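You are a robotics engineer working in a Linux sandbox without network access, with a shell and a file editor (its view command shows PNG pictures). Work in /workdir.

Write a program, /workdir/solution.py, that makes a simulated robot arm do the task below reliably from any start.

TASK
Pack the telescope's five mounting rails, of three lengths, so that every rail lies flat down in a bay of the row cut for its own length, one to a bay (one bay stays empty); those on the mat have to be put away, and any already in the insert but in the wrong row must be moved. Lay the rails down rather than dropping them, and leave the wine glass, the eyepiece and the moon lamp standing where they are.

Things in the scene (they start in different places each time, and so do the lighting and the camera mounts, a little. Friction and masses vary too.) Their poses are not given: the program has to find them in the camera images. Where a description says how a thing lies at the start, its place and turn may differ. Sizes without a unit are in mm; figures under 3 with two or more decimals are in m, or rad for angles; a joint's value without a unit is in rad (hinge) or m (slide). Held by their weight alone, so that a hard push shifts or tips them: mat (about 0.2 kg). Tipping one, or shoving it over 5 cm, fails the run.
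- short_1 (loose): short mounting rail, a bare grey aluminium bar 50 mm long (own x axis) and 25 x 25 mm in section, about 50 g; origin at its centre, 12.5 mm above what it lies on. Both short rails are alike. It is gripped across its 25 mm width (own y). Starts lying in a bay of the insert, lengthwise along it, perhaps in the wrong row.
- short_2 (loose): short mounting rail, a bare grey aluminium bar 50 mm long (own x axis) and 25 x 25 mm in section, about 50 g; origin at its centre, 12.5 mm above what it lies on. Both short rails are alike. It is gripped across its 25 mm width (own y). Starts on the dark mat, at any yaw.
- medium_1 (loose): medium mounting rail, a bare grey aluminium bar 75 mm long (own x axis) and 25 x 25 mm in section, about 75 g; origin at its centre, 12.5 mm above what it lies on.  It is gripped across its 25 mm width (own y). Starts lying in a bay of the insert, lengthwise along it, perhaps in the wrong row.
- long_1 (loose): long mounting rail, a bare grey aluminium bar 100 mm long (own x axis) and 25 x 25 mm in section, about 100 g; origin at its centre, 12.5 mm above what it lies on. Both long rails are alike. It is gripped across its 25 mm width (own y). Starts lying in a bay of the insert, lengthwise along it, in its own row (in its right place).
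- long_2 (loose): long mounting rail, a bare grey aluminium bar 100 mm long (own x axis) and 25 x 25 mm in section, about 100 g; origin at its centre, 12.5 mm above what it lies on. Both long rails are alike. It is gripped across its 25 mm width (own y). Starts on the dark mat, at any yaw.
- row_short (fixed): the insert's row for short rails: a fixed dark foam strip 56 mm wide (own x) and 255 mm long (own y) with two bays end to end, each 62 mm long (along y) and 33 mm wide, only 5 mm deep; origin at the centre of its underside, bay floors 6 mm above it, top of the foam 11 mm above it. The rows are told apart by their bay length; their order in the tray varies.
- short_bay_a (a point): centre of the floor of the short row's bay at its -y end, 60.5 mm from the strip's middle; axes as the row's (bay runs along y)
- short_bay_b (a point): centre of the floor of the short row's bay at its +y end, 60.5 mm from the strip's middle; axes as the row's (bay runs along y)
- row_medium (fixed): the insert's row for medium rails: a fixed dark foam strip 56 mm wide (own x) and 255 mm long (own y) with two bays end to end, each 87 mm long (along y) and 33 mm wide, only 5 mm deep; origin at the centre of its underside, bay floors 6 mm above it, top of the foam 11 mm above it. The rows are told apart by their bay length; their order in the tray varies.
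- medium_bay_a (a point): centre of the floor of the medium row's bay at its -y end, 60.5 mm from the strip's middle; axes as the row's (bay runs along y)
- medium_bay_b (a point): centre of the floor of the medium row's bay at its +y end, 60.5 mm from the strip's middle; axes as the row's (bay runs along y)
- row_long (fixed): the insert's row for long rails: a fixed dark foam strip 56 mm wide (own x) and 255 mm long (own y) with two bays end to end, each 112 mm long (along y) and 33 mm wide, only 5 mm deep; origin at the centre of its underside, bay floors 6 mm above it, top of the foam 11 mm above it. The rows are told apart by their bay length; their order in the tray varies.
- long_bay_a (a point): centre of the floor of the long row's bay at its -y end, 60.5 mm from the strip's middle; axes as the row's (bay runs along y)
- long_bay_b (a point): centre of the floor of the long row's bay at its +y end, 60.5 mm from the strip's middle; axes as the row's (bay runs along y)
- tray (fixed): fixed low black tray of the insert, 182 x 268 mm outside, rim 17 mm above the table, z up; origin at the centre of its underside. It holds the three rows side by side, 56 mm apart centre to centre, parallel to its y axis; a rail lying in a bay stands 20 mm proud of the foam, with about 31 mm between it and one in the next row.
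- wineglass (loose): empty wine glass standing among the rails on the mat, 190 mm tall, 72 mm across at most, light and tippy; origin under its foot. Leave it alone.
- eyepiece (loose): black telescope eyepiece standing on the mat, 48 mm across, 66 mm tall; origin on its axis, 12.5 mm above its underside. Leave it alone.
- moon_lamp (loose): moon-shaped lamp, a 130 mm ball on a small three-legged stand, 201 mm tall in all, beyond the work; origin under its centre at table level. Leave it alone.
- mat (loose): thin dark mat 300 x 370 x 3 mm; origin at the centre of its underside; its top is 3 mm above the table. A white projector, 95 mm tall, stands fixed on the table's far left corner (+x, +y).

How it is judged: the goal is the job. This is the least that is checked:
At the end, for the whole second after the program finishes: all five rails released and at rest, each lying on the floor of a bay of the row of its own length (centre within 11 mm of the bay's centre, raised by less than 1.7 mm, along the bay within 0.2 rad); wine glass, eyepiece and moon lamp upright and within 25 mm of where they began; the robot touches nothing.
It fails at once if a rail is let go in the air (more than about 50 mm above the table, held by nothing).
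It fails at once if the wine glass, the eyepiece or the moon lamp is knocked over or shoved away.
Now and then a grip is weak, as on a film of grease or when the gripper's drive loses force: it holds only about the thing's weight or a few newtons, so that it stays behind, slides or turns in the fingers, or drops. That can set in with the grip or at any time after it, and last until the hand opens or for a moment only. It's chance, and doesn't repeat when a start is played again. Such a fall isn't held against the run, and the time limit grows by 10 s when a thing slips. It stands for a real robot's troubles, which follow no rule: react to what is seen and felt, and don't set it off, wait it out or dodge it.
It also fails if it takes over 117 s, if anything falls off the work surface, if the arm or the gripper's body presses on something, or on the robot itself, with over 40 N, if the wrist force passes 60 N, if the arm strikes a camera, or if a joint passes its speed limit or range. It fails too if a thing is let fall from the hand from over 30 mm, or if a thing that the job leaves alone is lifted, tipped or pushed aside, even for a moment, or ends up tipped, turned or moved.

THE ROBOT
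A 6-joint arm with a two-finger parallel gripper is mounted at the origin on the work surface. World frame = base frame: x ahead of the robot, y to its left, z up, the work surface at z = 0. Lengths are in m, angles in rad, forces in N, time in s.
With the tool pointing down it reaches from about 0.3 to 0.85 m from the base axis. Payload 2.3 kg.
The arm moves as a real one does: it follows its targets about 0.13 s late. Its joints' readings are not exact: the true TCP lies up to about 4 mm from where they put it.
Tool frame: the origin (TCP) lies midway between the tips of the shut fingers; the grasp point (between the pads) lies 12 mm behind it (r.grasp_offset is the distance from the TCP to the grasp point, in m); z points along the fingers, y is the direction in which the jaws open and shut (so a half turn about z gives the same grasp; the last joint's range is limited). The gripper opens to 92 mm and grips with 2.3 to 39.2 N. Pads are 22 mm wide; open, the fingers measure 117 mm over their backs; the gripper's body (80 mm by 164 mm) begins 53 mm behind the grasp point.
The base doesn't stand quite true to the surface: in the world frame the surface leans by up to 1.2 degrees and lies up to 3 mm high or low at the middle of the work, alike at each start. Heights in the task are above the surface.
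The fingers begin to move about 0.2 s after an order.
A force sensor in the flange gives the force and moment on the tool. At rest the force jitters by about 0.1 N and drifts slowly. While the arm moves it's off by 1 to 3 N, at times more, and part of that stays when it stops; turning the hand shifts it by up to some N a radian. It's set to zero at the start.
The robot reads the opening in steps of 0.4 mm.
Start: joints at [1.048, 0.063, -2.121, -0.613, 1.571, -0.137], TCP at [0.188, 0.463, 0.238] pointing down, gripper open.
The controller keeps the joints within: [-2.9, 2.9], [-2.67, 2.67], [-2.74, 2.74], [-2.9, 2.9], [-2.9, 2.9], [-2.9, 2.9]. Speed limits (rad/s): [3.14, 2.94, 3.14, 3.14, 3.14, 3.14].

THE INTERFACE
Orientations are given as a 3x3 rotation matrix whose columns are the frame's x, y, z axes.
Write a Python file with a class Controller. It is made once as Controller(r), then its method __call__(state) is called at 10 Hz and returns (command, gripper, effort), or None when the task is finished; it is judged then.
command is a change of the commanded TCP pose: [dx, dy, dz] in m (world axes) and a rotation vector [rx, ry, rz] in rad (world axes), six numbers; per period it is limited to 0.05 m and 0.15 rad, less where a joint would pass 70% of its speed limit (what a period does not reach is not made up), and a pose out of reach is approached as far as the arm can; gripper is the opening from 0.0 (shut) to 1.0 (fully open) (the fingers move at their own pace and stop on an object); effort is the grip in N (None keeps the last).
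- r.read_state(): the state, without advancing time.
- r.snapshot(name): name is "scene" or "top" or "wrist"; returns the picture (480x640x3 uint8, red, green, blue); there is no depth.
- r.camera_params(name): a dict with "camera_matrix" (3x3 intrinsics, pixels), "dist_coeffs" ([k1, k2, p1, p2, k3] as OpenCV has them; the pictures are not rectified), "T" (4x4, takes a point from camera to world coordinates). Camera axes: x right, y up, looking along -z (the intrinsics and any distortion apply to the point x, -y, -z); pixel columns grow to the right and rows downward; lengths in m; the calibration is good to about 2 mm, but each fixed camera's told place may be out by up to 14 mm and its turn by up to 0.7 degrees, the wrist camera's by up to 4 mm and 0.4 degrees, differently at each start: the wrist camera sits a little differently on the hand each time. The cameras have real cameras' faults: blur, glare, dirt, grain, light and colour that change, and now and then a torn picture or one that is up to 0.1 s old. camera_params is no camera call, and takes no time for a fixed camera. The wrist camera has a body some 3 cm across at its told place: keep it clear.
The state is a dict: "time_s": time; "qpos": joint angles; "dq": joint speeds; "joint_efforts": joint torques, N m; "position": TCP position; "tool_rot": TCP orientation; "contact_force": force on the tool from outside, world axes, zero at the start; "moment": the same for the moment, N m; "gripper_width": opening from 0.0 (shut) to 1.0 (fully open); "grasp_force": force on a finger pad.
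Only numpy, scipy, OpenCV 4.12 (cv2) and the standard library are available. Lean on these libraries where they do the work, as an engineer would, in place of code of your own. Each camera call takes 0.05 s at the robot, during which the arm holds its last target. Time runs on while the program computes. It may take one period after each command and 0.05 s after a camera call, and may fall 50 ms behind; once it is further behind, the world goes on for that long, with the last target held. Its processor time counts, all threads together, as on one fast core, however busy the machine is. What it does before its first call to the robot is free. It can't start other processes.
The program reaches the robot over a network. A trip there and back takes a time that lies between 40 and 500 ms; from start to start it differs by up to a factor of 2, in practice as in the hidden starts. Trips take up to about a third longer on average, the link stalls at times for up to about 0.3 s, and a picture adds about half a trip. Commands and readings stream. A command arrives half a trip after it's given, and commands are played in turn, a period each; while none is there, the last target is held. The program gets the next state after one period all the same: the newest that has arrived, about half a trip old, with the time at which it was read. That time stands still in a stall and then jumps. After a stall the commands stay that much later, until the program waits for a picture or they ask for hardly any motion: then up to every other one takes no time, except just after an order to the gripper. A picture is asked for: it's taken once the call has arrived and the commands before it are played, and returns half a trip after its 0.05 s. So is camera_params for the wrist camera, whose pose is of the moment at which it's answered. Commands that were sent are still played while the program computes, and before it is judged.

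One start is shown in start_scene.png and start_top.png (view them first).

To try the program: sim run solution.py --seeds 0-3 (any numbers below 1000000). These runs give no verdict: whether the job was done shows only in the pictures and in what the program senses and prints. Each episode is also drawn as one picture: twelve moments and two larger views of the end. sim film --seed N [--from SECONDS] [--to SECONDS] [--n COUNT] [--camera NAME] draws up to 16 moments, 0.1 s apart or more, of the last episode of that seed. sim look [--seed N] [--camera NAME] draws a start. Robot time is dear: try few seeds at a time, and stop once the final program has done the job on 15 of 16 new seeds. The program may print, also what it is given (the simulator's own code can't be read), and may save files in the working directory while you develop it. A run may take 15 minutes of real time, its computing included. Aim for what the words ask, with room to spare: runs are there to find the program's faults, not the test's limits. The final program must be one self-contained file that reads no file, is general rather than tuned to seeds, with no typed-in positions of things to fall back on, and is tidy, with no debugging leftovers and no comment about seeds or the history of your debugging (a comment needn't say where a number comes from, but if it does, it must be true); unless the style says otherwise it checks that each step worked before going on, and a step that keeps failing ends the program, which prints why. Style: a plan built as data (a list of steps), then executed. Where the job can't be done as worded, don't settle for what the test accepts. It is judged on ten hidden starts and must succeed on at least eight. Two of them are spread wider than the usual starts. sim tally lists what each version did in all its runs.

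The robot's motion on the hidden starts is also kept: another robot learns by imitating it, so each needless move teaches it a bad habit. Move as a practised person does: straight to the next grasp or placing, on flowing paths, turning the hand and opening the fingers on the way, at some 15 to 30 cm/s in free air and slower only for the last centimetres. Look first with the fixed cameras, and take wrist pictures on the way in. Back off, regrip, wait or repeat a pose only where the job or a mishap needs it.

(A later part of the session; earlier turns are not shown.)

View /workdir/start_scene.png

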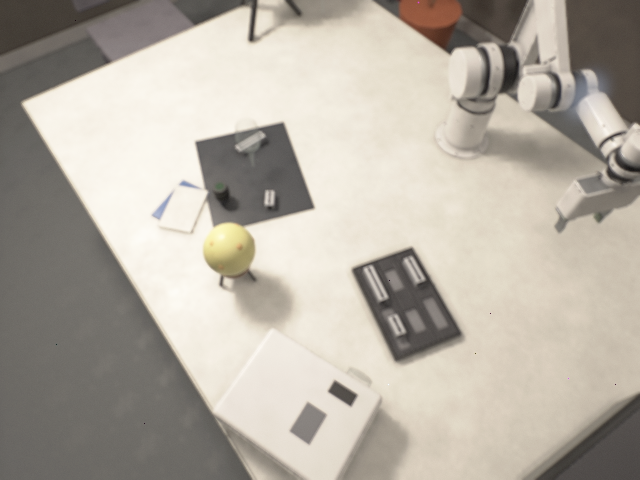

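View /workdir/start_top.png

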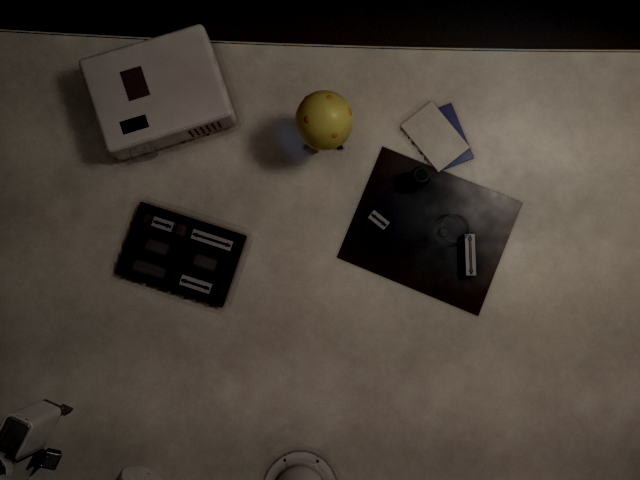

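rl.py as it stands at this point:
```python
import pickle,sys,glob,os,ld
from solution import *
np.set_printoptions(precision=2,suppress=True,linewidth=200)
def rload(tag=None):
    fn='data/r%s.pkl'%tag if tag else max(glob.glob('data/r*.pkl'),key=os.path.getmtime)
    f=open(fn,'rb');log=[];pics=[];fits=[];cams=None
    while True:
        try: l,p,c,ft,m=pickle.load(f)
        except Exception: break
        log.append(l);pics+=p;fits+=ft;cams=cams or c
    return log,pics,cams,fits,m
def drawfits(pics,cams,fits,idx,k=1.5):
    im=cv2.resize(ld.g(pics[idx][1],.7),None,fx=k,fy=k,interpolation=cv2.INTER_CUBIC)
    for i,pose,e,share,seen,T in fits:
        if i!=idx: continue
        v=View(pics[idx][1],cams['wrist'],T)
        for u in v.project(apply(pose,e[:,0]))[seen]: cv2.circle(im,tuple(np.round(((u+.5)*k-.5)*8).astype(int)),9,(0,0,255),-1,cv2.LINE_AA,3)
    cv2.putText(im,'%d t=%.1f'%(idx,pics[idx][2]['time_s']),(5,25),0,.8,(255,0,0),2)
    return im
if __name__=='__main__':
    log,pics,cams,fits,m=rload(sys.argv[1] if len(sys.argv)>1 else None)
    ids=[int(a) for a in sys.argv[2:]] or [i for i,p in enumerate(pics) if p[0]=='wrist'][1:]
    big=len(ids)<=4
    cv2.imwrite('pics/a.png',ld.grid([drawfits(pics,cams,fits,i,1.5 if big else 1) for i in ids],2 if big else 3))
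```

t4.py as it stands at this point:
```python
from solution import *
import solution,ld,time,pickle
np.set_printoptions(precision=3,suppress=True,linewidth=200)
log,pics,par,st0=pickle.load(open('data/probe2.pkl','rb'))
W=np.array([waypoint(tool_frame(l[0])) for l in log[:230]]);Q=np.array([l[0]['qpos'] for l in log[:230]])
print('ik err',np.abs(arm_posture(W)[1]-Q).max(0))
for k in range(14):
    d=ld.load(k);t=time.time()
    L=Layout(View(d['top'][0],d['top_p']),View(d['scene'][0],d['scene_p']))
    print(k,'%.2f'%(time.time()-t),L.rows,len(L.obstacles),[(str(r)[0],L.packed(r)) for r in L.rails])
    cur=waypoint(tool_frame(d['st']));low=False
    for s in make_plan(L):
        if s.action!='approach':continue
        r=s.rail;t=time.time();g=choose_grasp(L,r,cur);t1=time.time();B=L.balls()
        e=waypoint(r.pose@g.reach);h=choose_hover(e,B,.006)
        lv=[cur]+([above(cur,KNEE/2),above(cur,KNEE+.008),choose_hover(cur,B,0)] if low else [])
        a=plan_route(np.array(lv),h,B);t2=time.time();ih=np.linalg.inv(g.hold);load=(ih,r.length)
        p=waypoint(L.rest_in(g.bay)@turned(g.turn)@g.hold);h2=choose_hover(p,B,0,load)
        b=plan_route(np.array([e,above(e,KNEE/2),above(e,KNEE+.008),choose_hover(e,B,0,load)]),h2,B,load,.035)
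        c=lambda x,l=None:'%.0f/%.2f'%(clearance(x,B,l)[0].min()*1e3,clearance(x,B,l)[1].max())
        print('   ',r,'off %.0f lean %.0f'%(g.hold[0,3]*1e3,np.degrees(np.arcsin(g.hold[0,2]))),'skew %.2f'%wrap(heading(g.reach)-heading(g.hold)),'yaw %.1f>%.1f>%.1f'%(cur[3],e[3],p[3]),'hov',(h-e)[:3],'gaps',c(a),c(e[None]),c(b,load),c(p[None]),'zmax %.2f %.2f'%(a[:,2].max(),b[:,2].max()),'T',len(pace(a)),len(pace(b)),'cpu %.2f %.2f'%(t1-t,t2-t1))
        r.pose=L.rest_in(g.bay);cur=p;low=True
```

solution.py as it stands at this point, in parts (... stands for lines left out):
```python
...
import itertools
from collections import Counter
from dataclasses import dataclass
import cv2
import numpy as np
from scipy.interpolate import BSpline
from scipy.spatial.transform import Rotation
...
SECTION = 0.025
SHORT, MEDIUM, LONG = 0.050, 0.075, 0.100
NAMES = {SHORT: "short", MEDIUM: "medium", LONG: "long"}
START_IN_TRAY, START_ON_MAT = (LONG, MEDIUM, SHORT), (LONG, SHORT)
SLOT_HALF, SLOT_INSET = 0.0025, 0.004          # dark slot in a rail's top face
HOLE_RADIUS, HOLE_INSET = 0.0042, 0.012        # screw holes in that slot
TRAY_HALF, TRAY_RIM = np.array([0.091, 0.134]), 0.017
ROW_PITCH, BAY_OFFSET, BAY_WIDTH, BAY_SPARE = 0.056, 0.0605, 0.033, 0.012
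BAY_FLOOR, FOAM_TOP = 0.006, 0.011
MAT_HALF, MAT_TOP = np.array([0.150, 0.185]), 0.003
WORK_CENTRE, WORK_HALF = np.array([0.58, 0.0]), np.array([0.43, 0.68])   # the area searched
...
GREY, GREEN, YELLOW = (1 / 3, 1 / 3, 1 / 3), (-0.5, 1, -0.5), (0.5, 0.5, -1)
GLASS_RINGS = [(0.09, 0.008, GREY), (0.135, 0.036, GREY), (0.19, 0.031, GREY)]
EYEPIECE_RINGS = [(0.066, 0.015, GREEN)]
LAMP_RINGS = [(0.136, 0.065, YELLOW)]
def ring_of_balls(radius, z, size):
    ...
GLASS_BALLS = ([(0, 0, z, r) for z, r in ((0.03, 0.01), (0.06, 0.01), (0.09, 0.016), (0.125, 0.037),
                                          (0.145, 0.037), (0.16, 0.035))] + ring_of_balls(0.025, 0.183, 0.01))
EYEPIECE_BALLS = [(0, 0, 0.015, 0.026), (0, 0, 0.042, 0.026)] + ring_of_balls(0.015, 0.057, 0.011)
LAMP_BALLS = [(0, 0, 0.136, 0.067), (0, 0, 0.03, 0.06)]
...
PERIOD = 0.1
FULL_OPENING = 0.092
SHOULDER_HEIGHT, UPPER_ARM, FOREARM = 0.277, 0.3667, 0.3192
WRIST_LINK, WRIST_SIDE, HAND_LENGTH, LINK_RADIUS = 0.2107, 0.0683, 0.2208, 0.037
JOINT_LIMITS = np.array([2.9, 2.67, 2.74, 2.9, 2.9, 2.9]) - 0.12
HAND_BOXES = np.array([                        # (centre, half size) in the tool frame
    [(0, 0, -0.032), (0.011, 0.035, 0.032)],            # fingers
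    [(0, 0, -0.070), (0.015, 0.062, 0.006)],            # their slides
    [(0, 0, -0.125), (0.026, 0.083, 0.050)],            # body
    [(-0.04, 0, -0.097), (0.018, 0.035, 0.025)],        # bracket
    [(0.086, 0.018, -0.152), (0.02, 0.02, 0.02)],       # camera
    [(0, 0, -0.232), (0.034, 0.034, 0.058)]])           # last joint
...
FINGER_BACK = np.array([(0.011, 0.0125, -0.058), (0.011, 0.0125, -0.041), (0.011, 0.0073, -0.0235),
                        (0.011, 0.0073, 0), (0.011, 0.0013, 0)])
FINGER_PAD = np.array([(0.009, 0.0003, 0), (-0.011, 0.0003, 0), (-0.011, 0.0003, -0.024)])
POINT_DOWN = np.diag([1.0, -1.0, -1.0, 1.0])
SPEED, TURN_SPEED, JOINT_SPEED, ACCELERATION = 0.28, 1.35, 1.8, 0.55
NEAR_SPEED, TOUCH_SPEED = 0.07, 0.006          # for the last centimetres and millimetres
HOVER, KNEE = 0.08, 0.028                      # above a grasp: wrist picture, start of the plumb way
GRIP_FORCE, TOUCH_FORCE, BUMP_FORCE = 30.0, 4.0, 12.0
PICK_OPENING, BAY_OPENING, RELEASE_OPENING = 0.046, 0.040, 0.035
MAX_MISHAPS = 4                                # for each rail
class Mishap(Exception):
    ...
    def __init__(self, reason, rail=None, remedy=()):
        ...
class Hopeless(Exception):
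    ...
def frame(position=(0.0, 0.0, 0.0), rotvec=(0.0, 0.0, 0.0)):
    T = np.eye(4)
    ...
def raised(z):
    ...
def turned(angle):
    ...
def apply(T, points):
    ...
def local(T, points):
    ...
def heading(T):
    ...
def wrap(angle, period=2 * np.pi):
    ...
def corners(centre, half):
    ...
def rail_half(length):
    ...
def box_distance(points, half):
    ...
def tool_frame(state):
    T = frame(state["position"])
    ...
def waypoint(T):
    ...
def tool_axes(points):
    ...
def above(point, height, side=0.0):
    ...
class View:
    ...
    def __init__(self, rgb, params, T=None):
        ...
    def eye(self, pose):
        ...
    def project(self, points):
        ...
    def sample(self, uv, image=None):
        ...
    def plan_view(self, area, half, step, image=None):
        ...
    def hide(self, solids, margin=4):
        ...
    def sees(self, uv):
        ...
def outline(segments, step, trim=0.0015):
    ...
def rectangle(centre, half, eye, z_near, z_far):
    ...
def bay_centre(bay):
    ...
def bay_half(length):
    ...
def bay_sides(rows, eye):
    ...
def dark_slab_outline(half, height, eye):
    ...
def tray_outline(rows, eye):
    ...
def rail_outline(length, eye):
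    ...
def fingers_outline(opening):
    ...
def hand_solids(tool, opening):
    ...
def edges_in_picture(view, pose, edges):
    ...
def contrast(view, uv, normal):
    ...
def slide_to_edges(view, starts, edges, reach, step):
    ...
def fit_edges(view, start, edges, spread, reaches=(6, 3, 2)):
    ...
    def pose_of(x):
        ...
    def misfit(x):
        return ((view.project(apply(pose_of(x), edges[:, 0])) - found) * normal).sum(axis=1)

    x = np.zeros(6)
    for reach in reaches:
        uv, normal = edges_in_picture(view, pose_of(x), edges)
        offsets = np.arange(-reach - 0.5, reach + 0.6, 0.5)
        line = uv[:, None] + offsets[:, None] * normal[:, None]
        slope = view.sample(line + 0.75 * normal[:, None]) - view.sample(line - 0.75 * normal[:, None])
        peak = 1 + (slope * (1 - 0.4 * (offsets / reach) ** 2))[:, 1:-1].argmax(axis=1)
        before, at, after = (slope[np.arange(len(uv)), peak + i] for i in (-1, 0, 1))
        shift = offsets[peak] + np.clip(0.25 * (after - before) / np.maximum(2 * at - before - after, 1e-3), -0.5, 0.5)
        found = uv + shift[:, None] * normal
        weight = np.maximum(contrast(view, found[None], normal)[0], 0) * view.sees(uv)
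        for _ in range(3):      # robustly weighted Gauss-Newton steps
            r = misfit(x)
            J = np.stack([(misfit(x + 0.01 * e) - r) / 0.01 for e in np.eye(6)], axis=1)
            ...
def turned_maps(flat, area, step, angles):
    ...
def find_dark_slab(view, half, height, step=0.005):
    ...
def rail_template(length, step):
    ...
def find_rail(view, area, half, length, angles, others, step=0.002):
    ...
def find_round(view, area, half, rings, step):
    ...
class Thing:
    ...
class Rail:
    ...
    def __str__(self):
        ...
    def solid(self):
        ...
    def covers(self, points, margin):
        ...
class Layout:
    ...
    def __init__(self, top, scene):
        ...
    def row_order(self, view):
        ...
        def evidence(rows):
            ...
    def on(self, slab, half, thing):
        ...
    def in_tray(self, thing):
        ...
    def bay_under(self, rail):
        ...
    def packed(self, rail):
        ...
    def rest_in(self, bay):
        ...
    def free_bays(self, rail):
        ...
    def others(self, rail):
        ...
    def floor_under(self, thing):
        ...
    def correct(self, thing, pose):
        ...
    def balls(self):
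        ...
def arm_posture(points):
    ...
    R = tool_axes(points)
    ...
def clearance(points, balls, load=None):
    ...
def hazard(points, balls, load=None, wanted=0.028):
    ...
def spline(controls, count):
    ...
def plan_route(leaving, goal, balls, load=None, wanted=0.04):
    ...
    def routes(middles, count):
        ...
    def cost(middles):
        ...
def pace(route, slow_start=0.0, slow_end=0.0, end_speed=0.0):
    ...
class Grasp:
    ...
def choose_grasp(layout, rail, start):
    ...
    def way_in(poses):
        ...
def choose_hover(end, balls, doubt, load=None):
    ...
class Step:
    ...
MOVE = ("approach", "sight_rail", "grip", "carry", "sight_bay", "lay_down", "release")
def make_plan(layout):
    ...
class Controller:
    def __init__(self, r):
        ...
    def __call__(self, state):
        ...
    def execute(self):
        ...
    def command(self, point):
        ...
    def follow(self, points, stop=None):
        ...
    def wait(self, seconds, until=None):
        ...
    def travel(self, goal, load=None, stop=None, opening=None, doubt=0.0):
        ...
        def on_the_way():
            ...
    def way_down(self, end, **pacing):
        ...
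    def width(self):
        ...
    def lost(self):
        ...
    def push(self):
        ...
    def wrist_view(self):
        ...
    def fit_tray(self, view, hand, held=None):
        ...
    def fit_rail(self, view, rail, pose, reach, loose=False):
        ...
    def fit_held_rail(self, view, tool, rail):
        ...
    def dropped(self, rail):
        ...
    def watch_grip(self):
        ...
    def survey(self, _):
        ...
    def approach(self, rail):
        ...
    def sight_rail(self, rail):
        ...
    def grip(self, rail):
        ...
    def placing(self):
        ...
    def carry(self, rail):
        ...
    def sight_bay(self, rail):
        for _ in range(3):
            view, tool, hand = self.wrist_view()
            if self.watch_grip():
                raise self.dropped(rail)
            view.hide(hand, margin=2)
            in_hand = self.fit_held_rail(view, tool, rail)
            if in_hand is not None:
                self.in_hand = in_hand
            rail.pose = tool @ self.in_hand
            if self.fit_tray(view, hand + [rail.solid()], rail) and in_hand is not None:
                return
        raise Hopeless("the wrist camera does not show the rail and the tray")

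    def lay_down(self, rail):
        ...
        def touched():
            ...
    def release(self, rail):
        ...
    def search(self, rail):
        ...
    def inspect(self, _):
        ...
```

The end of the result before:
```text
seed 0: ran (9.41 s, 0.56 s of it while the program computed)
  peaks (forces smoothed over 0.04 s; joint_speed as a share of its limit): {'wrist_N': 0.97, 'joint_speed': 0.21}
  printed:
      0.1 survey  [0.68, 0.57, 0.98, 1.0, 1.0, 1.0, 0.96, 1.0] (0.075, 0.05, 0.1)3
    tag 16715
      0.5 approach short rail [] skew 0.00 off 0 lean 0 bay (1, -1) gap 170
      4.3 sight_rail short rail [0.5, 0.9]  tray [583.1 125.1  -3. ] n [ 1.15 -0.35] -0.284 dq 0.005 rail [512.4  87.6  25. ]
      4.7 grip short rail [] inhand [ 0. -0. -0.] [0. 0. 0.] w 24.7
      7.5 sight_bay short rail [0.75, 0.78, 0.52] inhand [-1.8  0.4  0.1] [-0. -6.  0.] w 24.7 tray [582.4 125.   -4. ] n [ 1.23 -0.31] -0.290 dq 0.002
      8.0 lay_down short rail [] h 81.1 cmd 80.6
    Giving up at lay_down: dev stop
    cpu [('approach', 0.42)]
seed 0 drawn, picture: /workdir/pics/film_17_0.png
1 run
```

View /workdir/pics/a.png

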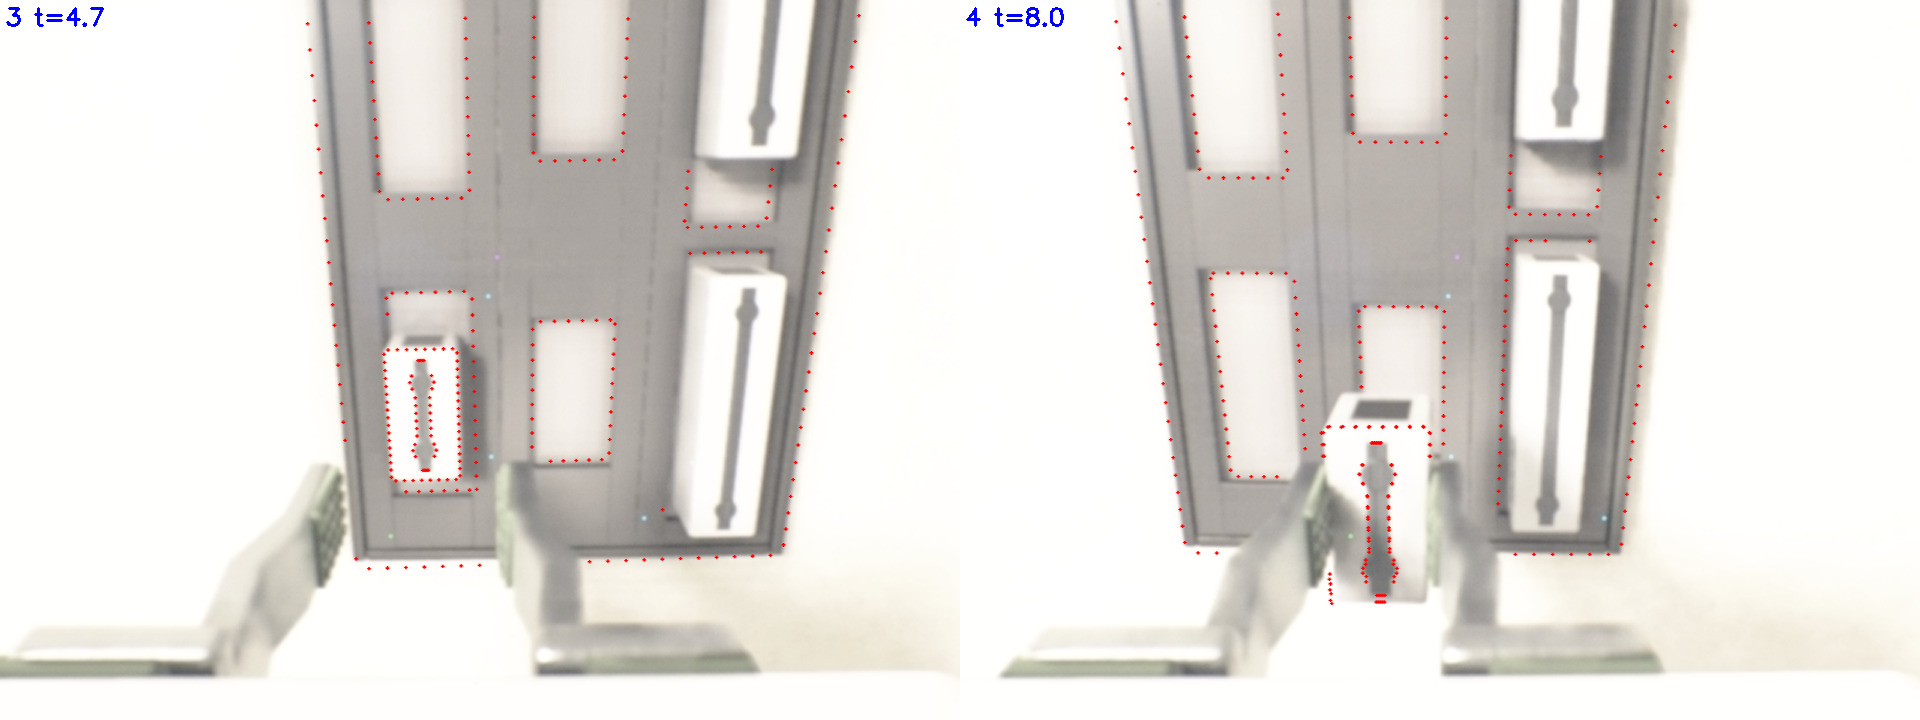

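```bash
cd /workdir; cat > t6.py <<'E'
from rl import *
log,pics,cams,fits,m=rload('16715')
rows=(MEDIUM,SHORT,LONG);o=[]
for idx in(3,4):
    f=[f for f in fits if f[0]==idx and len(f[2])>200][-1]
    v=View(pics[idx][1],cams['wrist'],f[5]);tool=tool_frame(pics[idx][2])
    T=f[1].copy();T[2,3]=.006
    s=bay_sides(rows,v.eye(T)).reshape(6,4,2,3)[[1,2,3,0]].reshape(-1,2,3);e=outline(s,.003,.003)
    v.hide(hand_solids(tool,.03)+[apply(tool,corners((0,0,0),(.026,.014,.02)))]+([apply(T,corners((-.056,-.065,.0185),(.013,.026,.0125)))] if idx==3 else []))
    T=slide_to_edges(v,[T],e,.01,.001)
    T,q=fit_edges(v,T,e,(.01,.01,.01,.02,.02,.02),(6,4,3,2));print(T[:3,3]*1e3,np.degrees(T[:2,2]),q,v.eye(T)*1e3)
    for z in (.011,):
        r=np.clip(v.plan_view(T@raised(z),(.11,.15),.00025,v.rgb),0,255).astype(np.uint8)[...,::-1].copy()
        c=lambda x,y:(int(round(y/.00025+600)),int(round(x/.00025+440)))
        cv2.rectangle(r,c(-.091,-.134),c(.091,.134),(0,0,255));cv2.rectangle(r,c(-.084,-.1275),c(.084,.1275),(255,0,0))
        for row,l in enumerate(rows):
            for end in(-1,1): cv2.rectangle(r,c(*(bay_centre((row,end))-bay_half(l))),c(*(bay_centre((row,end))+bay_half(l))),(0,160,0))
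        o.append(r)
cv2.imwrite('pics/a.png',np.vstack(o))
E
python3 t6.py
```

View /workdir/pics/a.png

```text
[583.55 124.4   -5.02] [4.84 0.28] 0.7135416666666666 [-56.61  26.22 251.68]
[582.82 126.89   4.35] [-4.82  2.91] 0.7755102040816326 [ 42.85  18.22 238.74]
```

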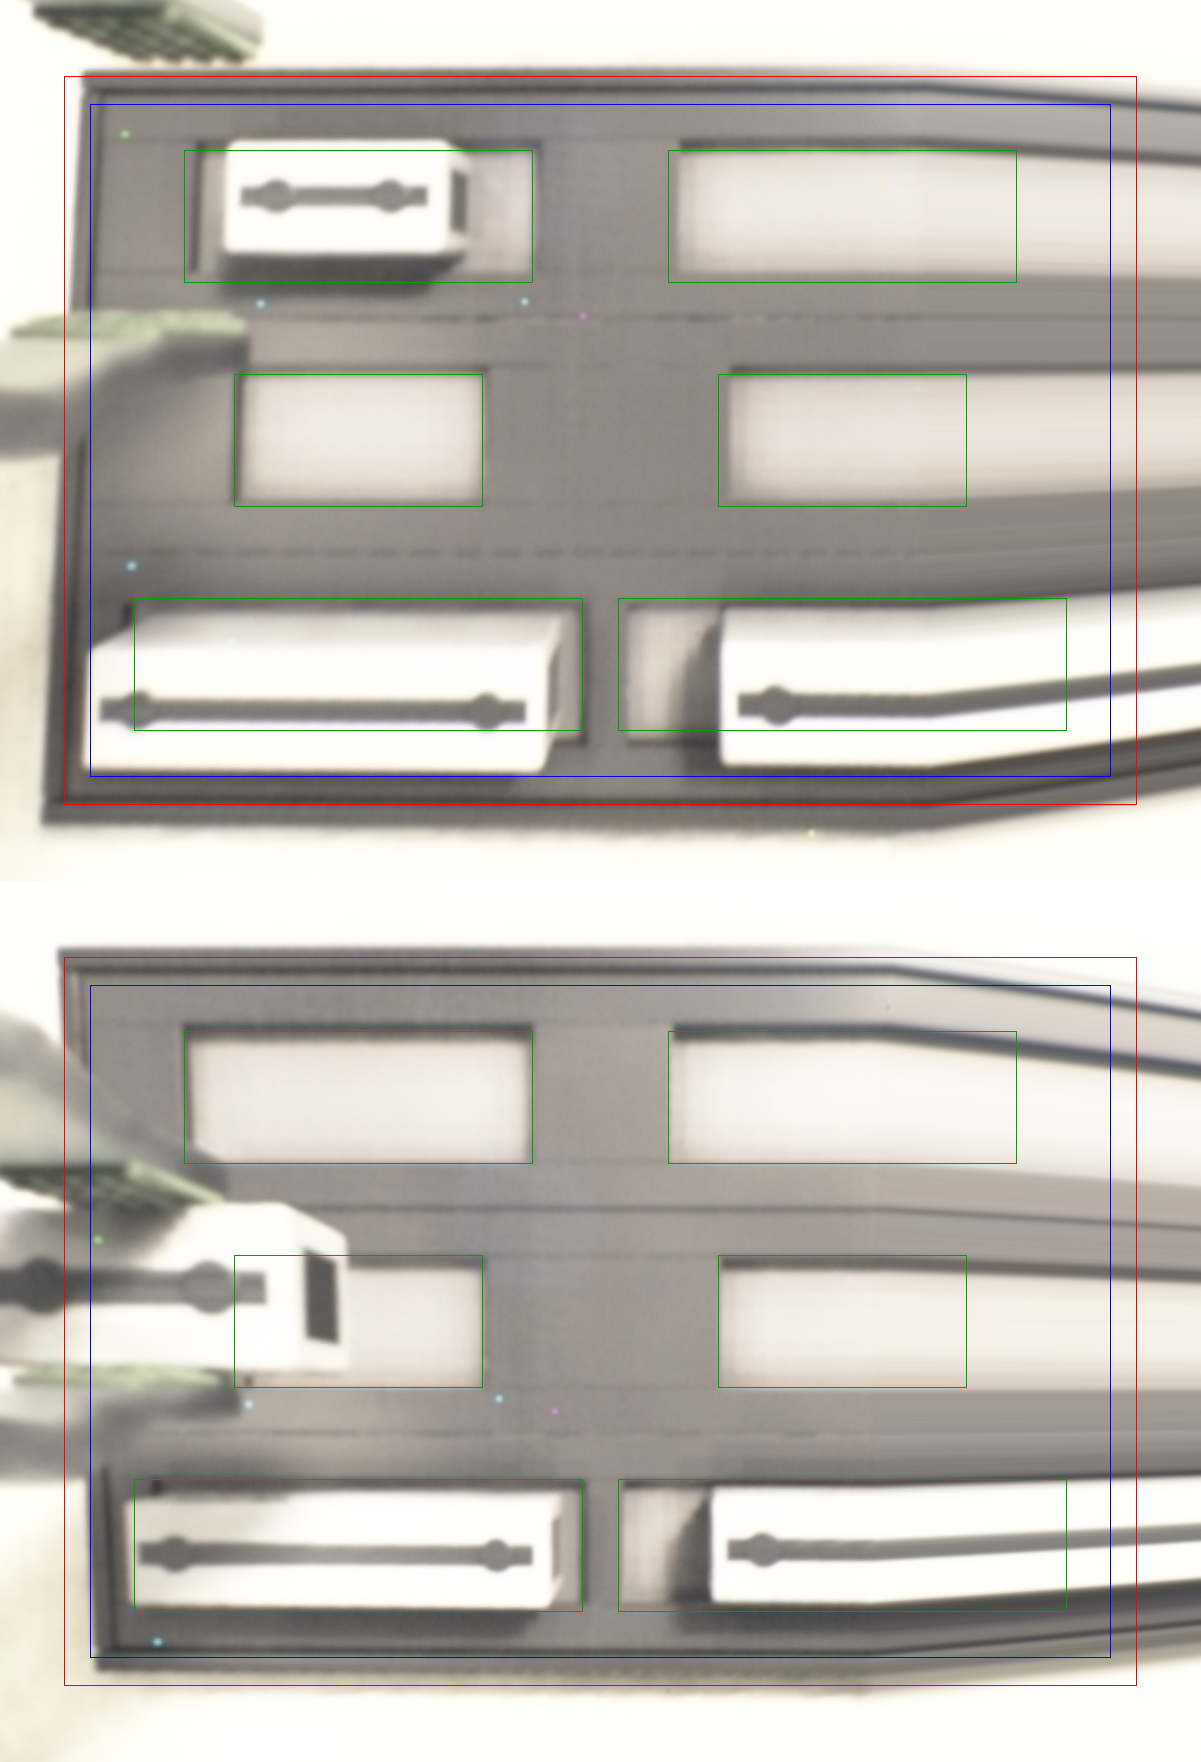

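```bash
cd /workdir; cat > t7.py <<'E'
from rl import *
import solution as S
from scipy.optimize import least_squares
log,pics,cams,fits,m=rload('16715')
log2,pics2,par,st0=pickle.load(open('data/probe2.pkl','rb'))
P=[p for p in pics2 if p[0]=='wrist'][2:]+[pics[3],pics[4]]
rows=(MEDIUM,SHORT,LONG)
names='tx ty tz rx ry rz mx my mz mrx mry mrz ox oy oz onx ony fw fl fz lipw lipl slot slotin holein holer rw rl'.split()+['r%d%s'%(i,a) for i in range(3) for a in 'xyt']
x0=np.zeros(len(names));x0[:6]=583,125,6,0,0,-287;x0[12:28]=91,134,17,91,134,16.5,6,6,16.5,6,2.5,4,12,4.2,12.5,0
x0[28:]=56,-58,0,56,72,0,-56,-55,0
sig=np.array([20,20,20,20,20,20,1,1,1,7,7,7,3,3,2,3,3,3,3,.5,3,3,1,1,1,1,1,1]+[20,20,50]*3,float)
x=x0.copy()
def model(x,k):
    p=dict(zip(names,x/1e3));T=frame(x[:3]/1e3,x[3:6]/1e3);tool=tool_frame(P[k][2]);C=tool@frame(x[6:9]/1e3,x[9:12]/1e3)@m
    eye=local(T,C[:3,3]);E=[];lab=[]
    def rect(c,hn,hf,zn,zf,n,name,flip=False):
        a=rectangle(c,hn,eye,zn,zn);b=rectangle(c,hf,eye,zf,zf);f=rectangle(c,(round(hn[0],2),round(hn[1],2)),EYE[k],1,0)
        for i in range(4):
            s=a[i] if f[i,0,2] else b[i]
            if flip: s=s[::-1]
            t=(s[1]-s[0])/np.linalg.norm(s[1]-s[0])
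            for u in np.linspace(.1,.9,n[i%2]): E.append((s[0]+u*(s[1]-s[0]),t));lab.append(name+('N' if f[i,0,2] else 'F')+'xy'[i%2])
    rect((0,0),(p['onx'],p['ony']),(p['ox'],p['oy']),0,p['oz'],(30,20),'out',True)
    for r,l in enumerate(rows):
        for e in(-1,1): rect(bay_centre((r,e)),(p['lipw'],l/2+p['lipl']),(p['fw'],l/2+p['fl']),.011,p['fz'],(12,5),'bay')
    nt=len(E);E=[np.array(E)];rails=[]
    S.SLOT_HALF,S.SLOT_INSET,S.HOLE_INSET,S.HOLE_RADIUS=p['slot'],p['slotin'],p['holein'],p['holer']
    for i,l in enumerate((LONG,MEDIUM,SHORT)):
        Rr=frame((p['r%dx'%i],p['r%dy'%i],.0185),(0,0,np.pi/2+p['r%dt'%i]))
        if i==2 and k==6: continue
        rails.append(apply(T@Rr,corners((0,0,0),rail_half(l))))
        h=.0125;ee=[];ey=local(frame(((56,56,-56)[i]/1e3,0,0),(0,0,np.pi/2)),EYE[k])
        def seg(a,b,n,name):
            a,b=np.array(a),np.array(b)
            for u in np.linspace(.15,.85,n): ee.append((a+u*(b-a),(b-a)/np.linalg.norm(b-a)));lab.append(name)
        for s in(-1,1):
            if s*ey[1]<.02: seg((s*l/2,s*p['rw'],h),(-s*l/2,s*p['rw'],h),12,'side')
            seg((s*(l/2+p['rl']),-s*h,h),(s*(l/2+p['rl']),s*h,h),6,'end')
            q=l/2-.017;seg((-s*q,s*p['slot'],h),(s*q,s*p['slot'],h),10,'slot')
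            q=l/2-p['slotin'];seg((s*q,s*.0015,h),(s*q,-s*.0015,h),2,'tip')
            for a in np.radians([55,90,125,235,270,305]): ee.append(((s*(l/2-p['holein'])+p['holer']*np.cos(a),p['holer']*np.sin(a),h),(np.sin(a),-np.cos(a),0)));lab.append('hole')
        ee=np.array(ee);E.append(np.stack([apply(Rr,ee[:,0]),ee[:,1]@Rr[:3,:3].T],1))
    return T,C,np.concatenate(E),lab,nt,rails,tool
V=[View(p[1],cams['wrist']) for p in P]
EYE=[local(frame(x[:3]/1e3,x[3:6]/1e3),(tool_frame(p[2])@m)[:3,3]) for p in P]
for reach in(14,10,7,5,4,3,3,2,2):
    obs=[]
    for k,v in enumerate(V):
        T,C,E,lab,nt,rails,tool=model(x,k);v.T=C
        hs=hand_solids(tool,P[k][2]['gripper_width']*.092)+([apply(tool,corners((0,0,0),(.027,.014,.02)))] if k==6 else [])
        uv,n=edges_in_picture(v,T,E);v.hide(hs);ok=v.sees(uv);v.hide(hs+rails,6);ok[:nt]=v.sees(uv)[:nt]
        off=np.arange(-reach,reach+.01,.1);line=uv[:,None]+off[:,None]*n[:,None]
        sl=v.sample(line+.75*n[:,None])-v.sample(line-.75*n[:,None]);f=uv+off[sl.argmax(1)][:,None]*n
        obs.append((f,n,np.maximum(contrast(v,f[None],n)[0],0)*ok,lab))
    def res(x,raw=False):
        o=[]
        for k,v in enumerate(V):
            T,C,E,*_=model(x,k);v.T=C;f,n,w,_=obs[k];o.append(((v.project(apply(T,E[:,0]))-f)*n).sum(1)*(1 if raw else np.sqrt(w)))
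        return o if raw else np.r_[np.concatenate(o),(x-x0)/sig*(1 if reach<6 else np.where((np.arange(len(x))>5)&(np.arange(len(x))<28),20,1))]
    x=least_squares(res,x,loss='soft_l1',f_scale=.7,max_nfev=4,x_scale=sig).x
print({n:round(float(a),2) for n,a in zip(names,x)})
o=[]
for k,r in enumerate(res(x,True)):
    f,n,w,lab=obs[k];lab=np.array(lab)
    print(k,{str(l):round(float(np.median(r[(lab==l)&(w>.2)])),1) for l in sorted(set(lab[w>.2]))})
    T,C,E,*_=model(x,k);o.append(drawfits([P[k]],cams,[(0,T,E,0,w>0,C)],0,1.5))
cv2.imwrite('pics/a.png',ld.grid([o[i] for i in(1,3,5,6)],2))
E
time python3 t7.py
```

View /workdir/pics/a.png

```text
{'tx': 583.0, 'ty': 125.0, 'tz': 6.0, 'rx': 0.0, 'ry': 0.0, 'rz': -287.0, 'mx': 0.0, 'my': 0.0, 'mz': 0.0, 'mrx': 0.0, 'mry': 0.0, 'mrz': 0.0, 'ox': 91.0, 'oy': 134.0, 'oz': 17.0, 'onx': 91.0, 'ony': 134.0, 'fw': 16.5, 'fl': 6.0, 'fz': 6.0, 'lipw': 16.5, 'lipl': 6.0, 'slot': 2.5, 'slotin': 4.0, 'holein': 12.0, 'holer': 4.2, 'rw': 12.5, 'rl': 0.0, 'r0x': 56.0, 'r0y': -58.0, 'r0t': 0.0, 'r1x': 56.0, 'r1y': 72.0, 'r1t': 0.0, 'r2x': -56.0, 'r2y': -55.0, 'r2t': 0.0}
0 {'bayFx': 0.9, 'bayFy': 2.0, 'bayNx': 1.4, 'outFy': -1.1, 'outNx': -2.0}
1 {'bayFx': -0.2, 'bayNx': 2.0, 'bayNy': 1.9, 'end': 2.0, 'hole': -2.0, 'outFx': -2.0, 'outNy': 2.0, 'tip': 1.9}
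2 {'bayNx': 0.6, 'bayNy': 1.5, 'outNx': -0.7, 'outNy': 0.7}
3 {'bayFx': -2.0, 'bayFy': 2.0, 'bayNx': 0.7, 'bayNy': -2.0, 'end': 0.0, 'hole': -2.0, 'outFx': -2.0, 'outNy': -0.2, 'side': 0.8, 'slot': -0.0, 'tip': -0.1}
4 {'bayFx': -1.4, 'bayFy': 1.4, 'bayNx': -0.6, 'bayNy': -2.0, 'end': 0.1, 'hole': -1.1, 'outFx': 1.9, 'outFy': 2.0, 'outNy': -0.0, 'side': -2.0, 'slot': -0.5, 'tip': -1.2}
5 {'bayFx': -2.0, 'bayFy': -2.0, 'bayNx': -1.9, 'bayNy': 2.0, 'end': 0.4, 'hole': 0.9, 'outFx': 2.0, 'side': 2.0, 'slot': 0.5, 'tip': -0.2}
6 {'bayFx': -2.0, 'bayFy': -2.0, 'bayNx': -1.3, 'bayNy': 2.0, 'end': 1.0, 'hole': -2.0, 'outFx': -0.3, 'side': -2.0, 'slot': -1.9, 'tip': -0.6}

real	0m6.771s
user	0m10.106s
sys	0m0.076s
```

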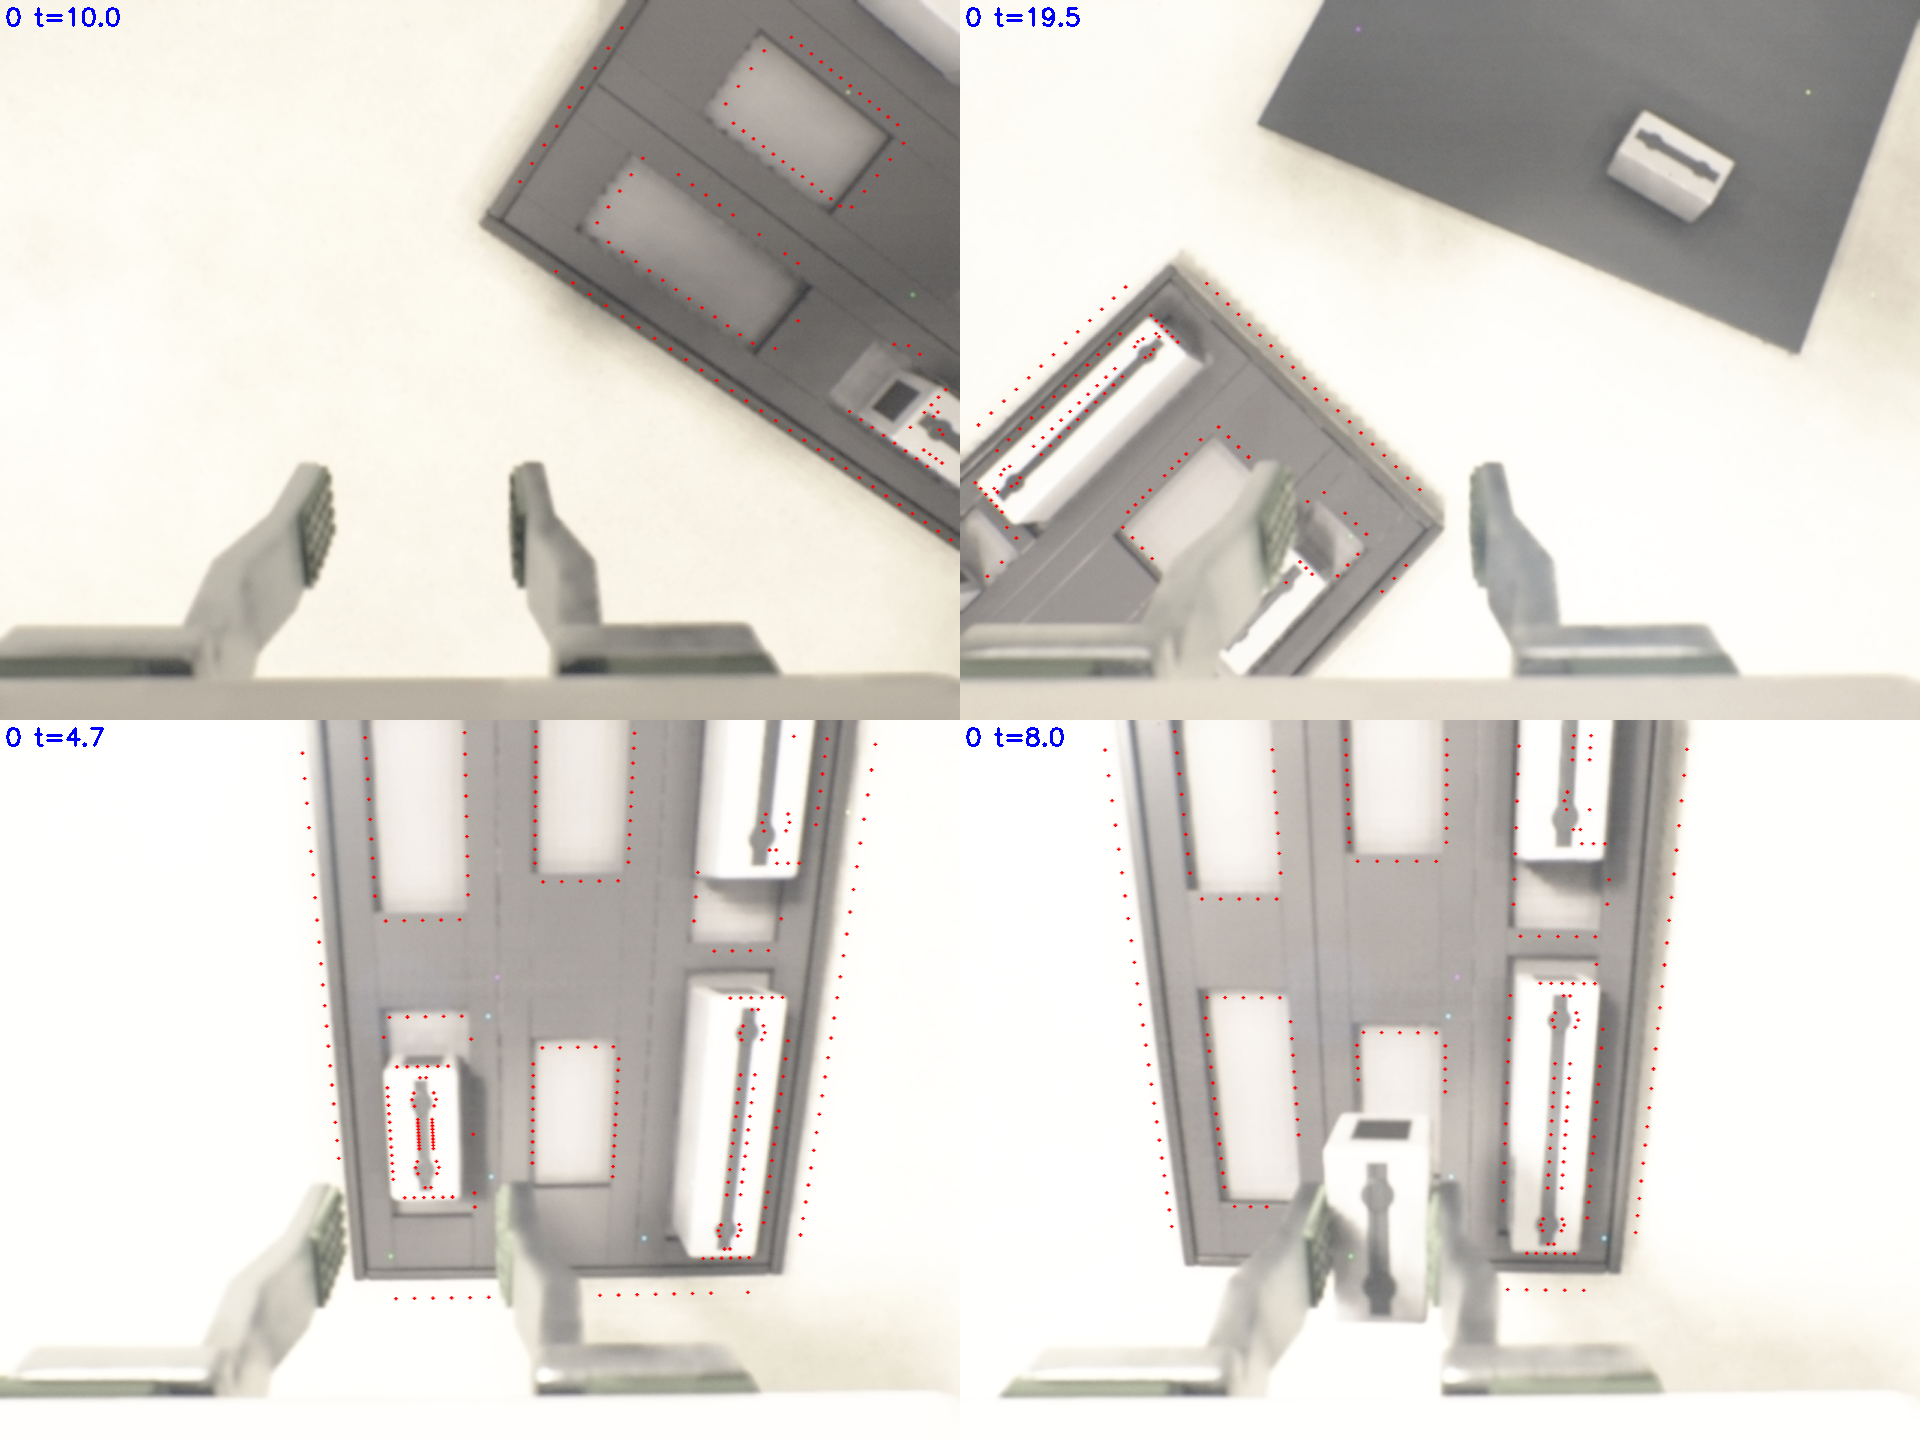

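```bash
cd /workdir; python3 - <<'E'
t=open('t7.py').read()
t=t.replace("x0[28:]=","x0[28:37]=").replace("for a in 'xyt']","for a in 'xyt']+['base']").replace("+[20,20,50]*3,","+[20,20,50]*3+[5],").replace("x=x0.copy()","x0[2]=-1;x0[-1]=6;x=x0.copy()")
t=t.replace(".011,p['fz']",".011+p['base'],p['fz']+p['base']").replace(",.0185),",",.0185+p['base']),")
t=t.replace("    x=least_squares(res,x,loss='soft_l1',f_scale=.7,max_nfev=4,x_scale=sig).x","""    for _ in range(3):
        r=res(x);J=np.stack([(res(x+.01*e)-r)/.01 for e in np.eye(len(x))],1);w=1/(1+(r/(.3*reach))**2);w[-len(x):]=1
        x=x-np.linalg.solve(J.T@(w[:,None]*J),J.T@(w*r))""")
open('t7.py','w').write(t)
E
time python3 t7.py
```

View /workdir/pics/a.png

```text
{'tx': 583.68, 'ty': 129.05, 'tz': -4.79, 'rx': -14.94, 'ry': -6.32, 'rz': -288.23, 'mx': 2.39, 'my': -0.45, 'mz': -0.85, 'mrx': -4.12, 'mry': -4.33, 'mrz': -0.9, 'ox': 90.9, 'oy': 133.6, 'oz': 19.13, 'onx': 89.67, 'ony': 134.2, 'fw': 15.35, 'fl': 5.52, 'fz': 6.19, 'lipw': 15.79, 'lipl': 5.4, 'slot': 2.46, 'slotin': 3.26, 'holein': 11.76, 'holer': 4.06, 'rw': 12.4, 'rl': 0.46, 'r0x': 56.25, 'r0y': -61.56, 'r0t': 1.19, 'r1x': 54.39, 'r1y': 65.62, 'r1t': 2.21, 'r2x': -56.86, 'r2y': -60.41, 'r2t': 6.25, 'base': 7.07}
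0 {'bayFx': 0.5, 'bayFy': -2.0, 'bayNx': 1.0, 'outFy': 0.2, 'outNx': 0.1}
1 {'bayFx': 0.2, 'bayFy': -0.6, 'bayNx': 1.6, 'bayNy': 1.2, 'end': 0.1, 'hole': -0.4, 'outFx': -1.3, 'outNy': -0.2, 'side': 0.4, 'slot': 0.0, 'tip': 0.1}
2 {'bayFx': -0.7, 'bayNx': 1.8, 'bayNy': 1.7, 'outNx': -2.1, 'outNy': -0.5}
3 {'bayFx': 0.4, 'bayFy': -2.0, 'bayNx': -0.0, 'bayNy': 1.4, 'end': 0.2, 'hole': 0.1, 'outFx': 1.2, 'outNy': 1.4, 'side': -0.2, 'slot': 0.2, 'tip': -0.3}
4 {'bayFx': -0.1, 'bayFy': 0.3, 'bayNx': -0.0, 'bayNy': 0.3, 'end': -0.2, 'hole': -0.2, 'outFx': 0.6, 'outFy': -0.4, 'outNy': 0.7, 'side': -0.2, 'slot': -0.2, 'tip': 0.2}
5 {'bayFx': 1.2, 'bayFy': 0.5, 'bayNx': -2.2, 'bayNy': -1.6, 'end': -0.0, 'hole': 0.4, 'outFx': 0.0, 'outFy': 0.0, 'side': 0.8, 'slot': 0.3, 'tip': -0.0}
6 {'bayFx': -0.3, 'bayFy': 1.3, 'bayNx': -0.9, 'bayNy': -1.5, 'end': 0.4, 'hole': -0.3, 'outFx': -0.2, 'outFy': -0.0, 'side': -1.5, 'slot': 0.0, 'tip': -0.3}

real	0m17.718s
user	0m26.510s
sys	0m0.104s
```

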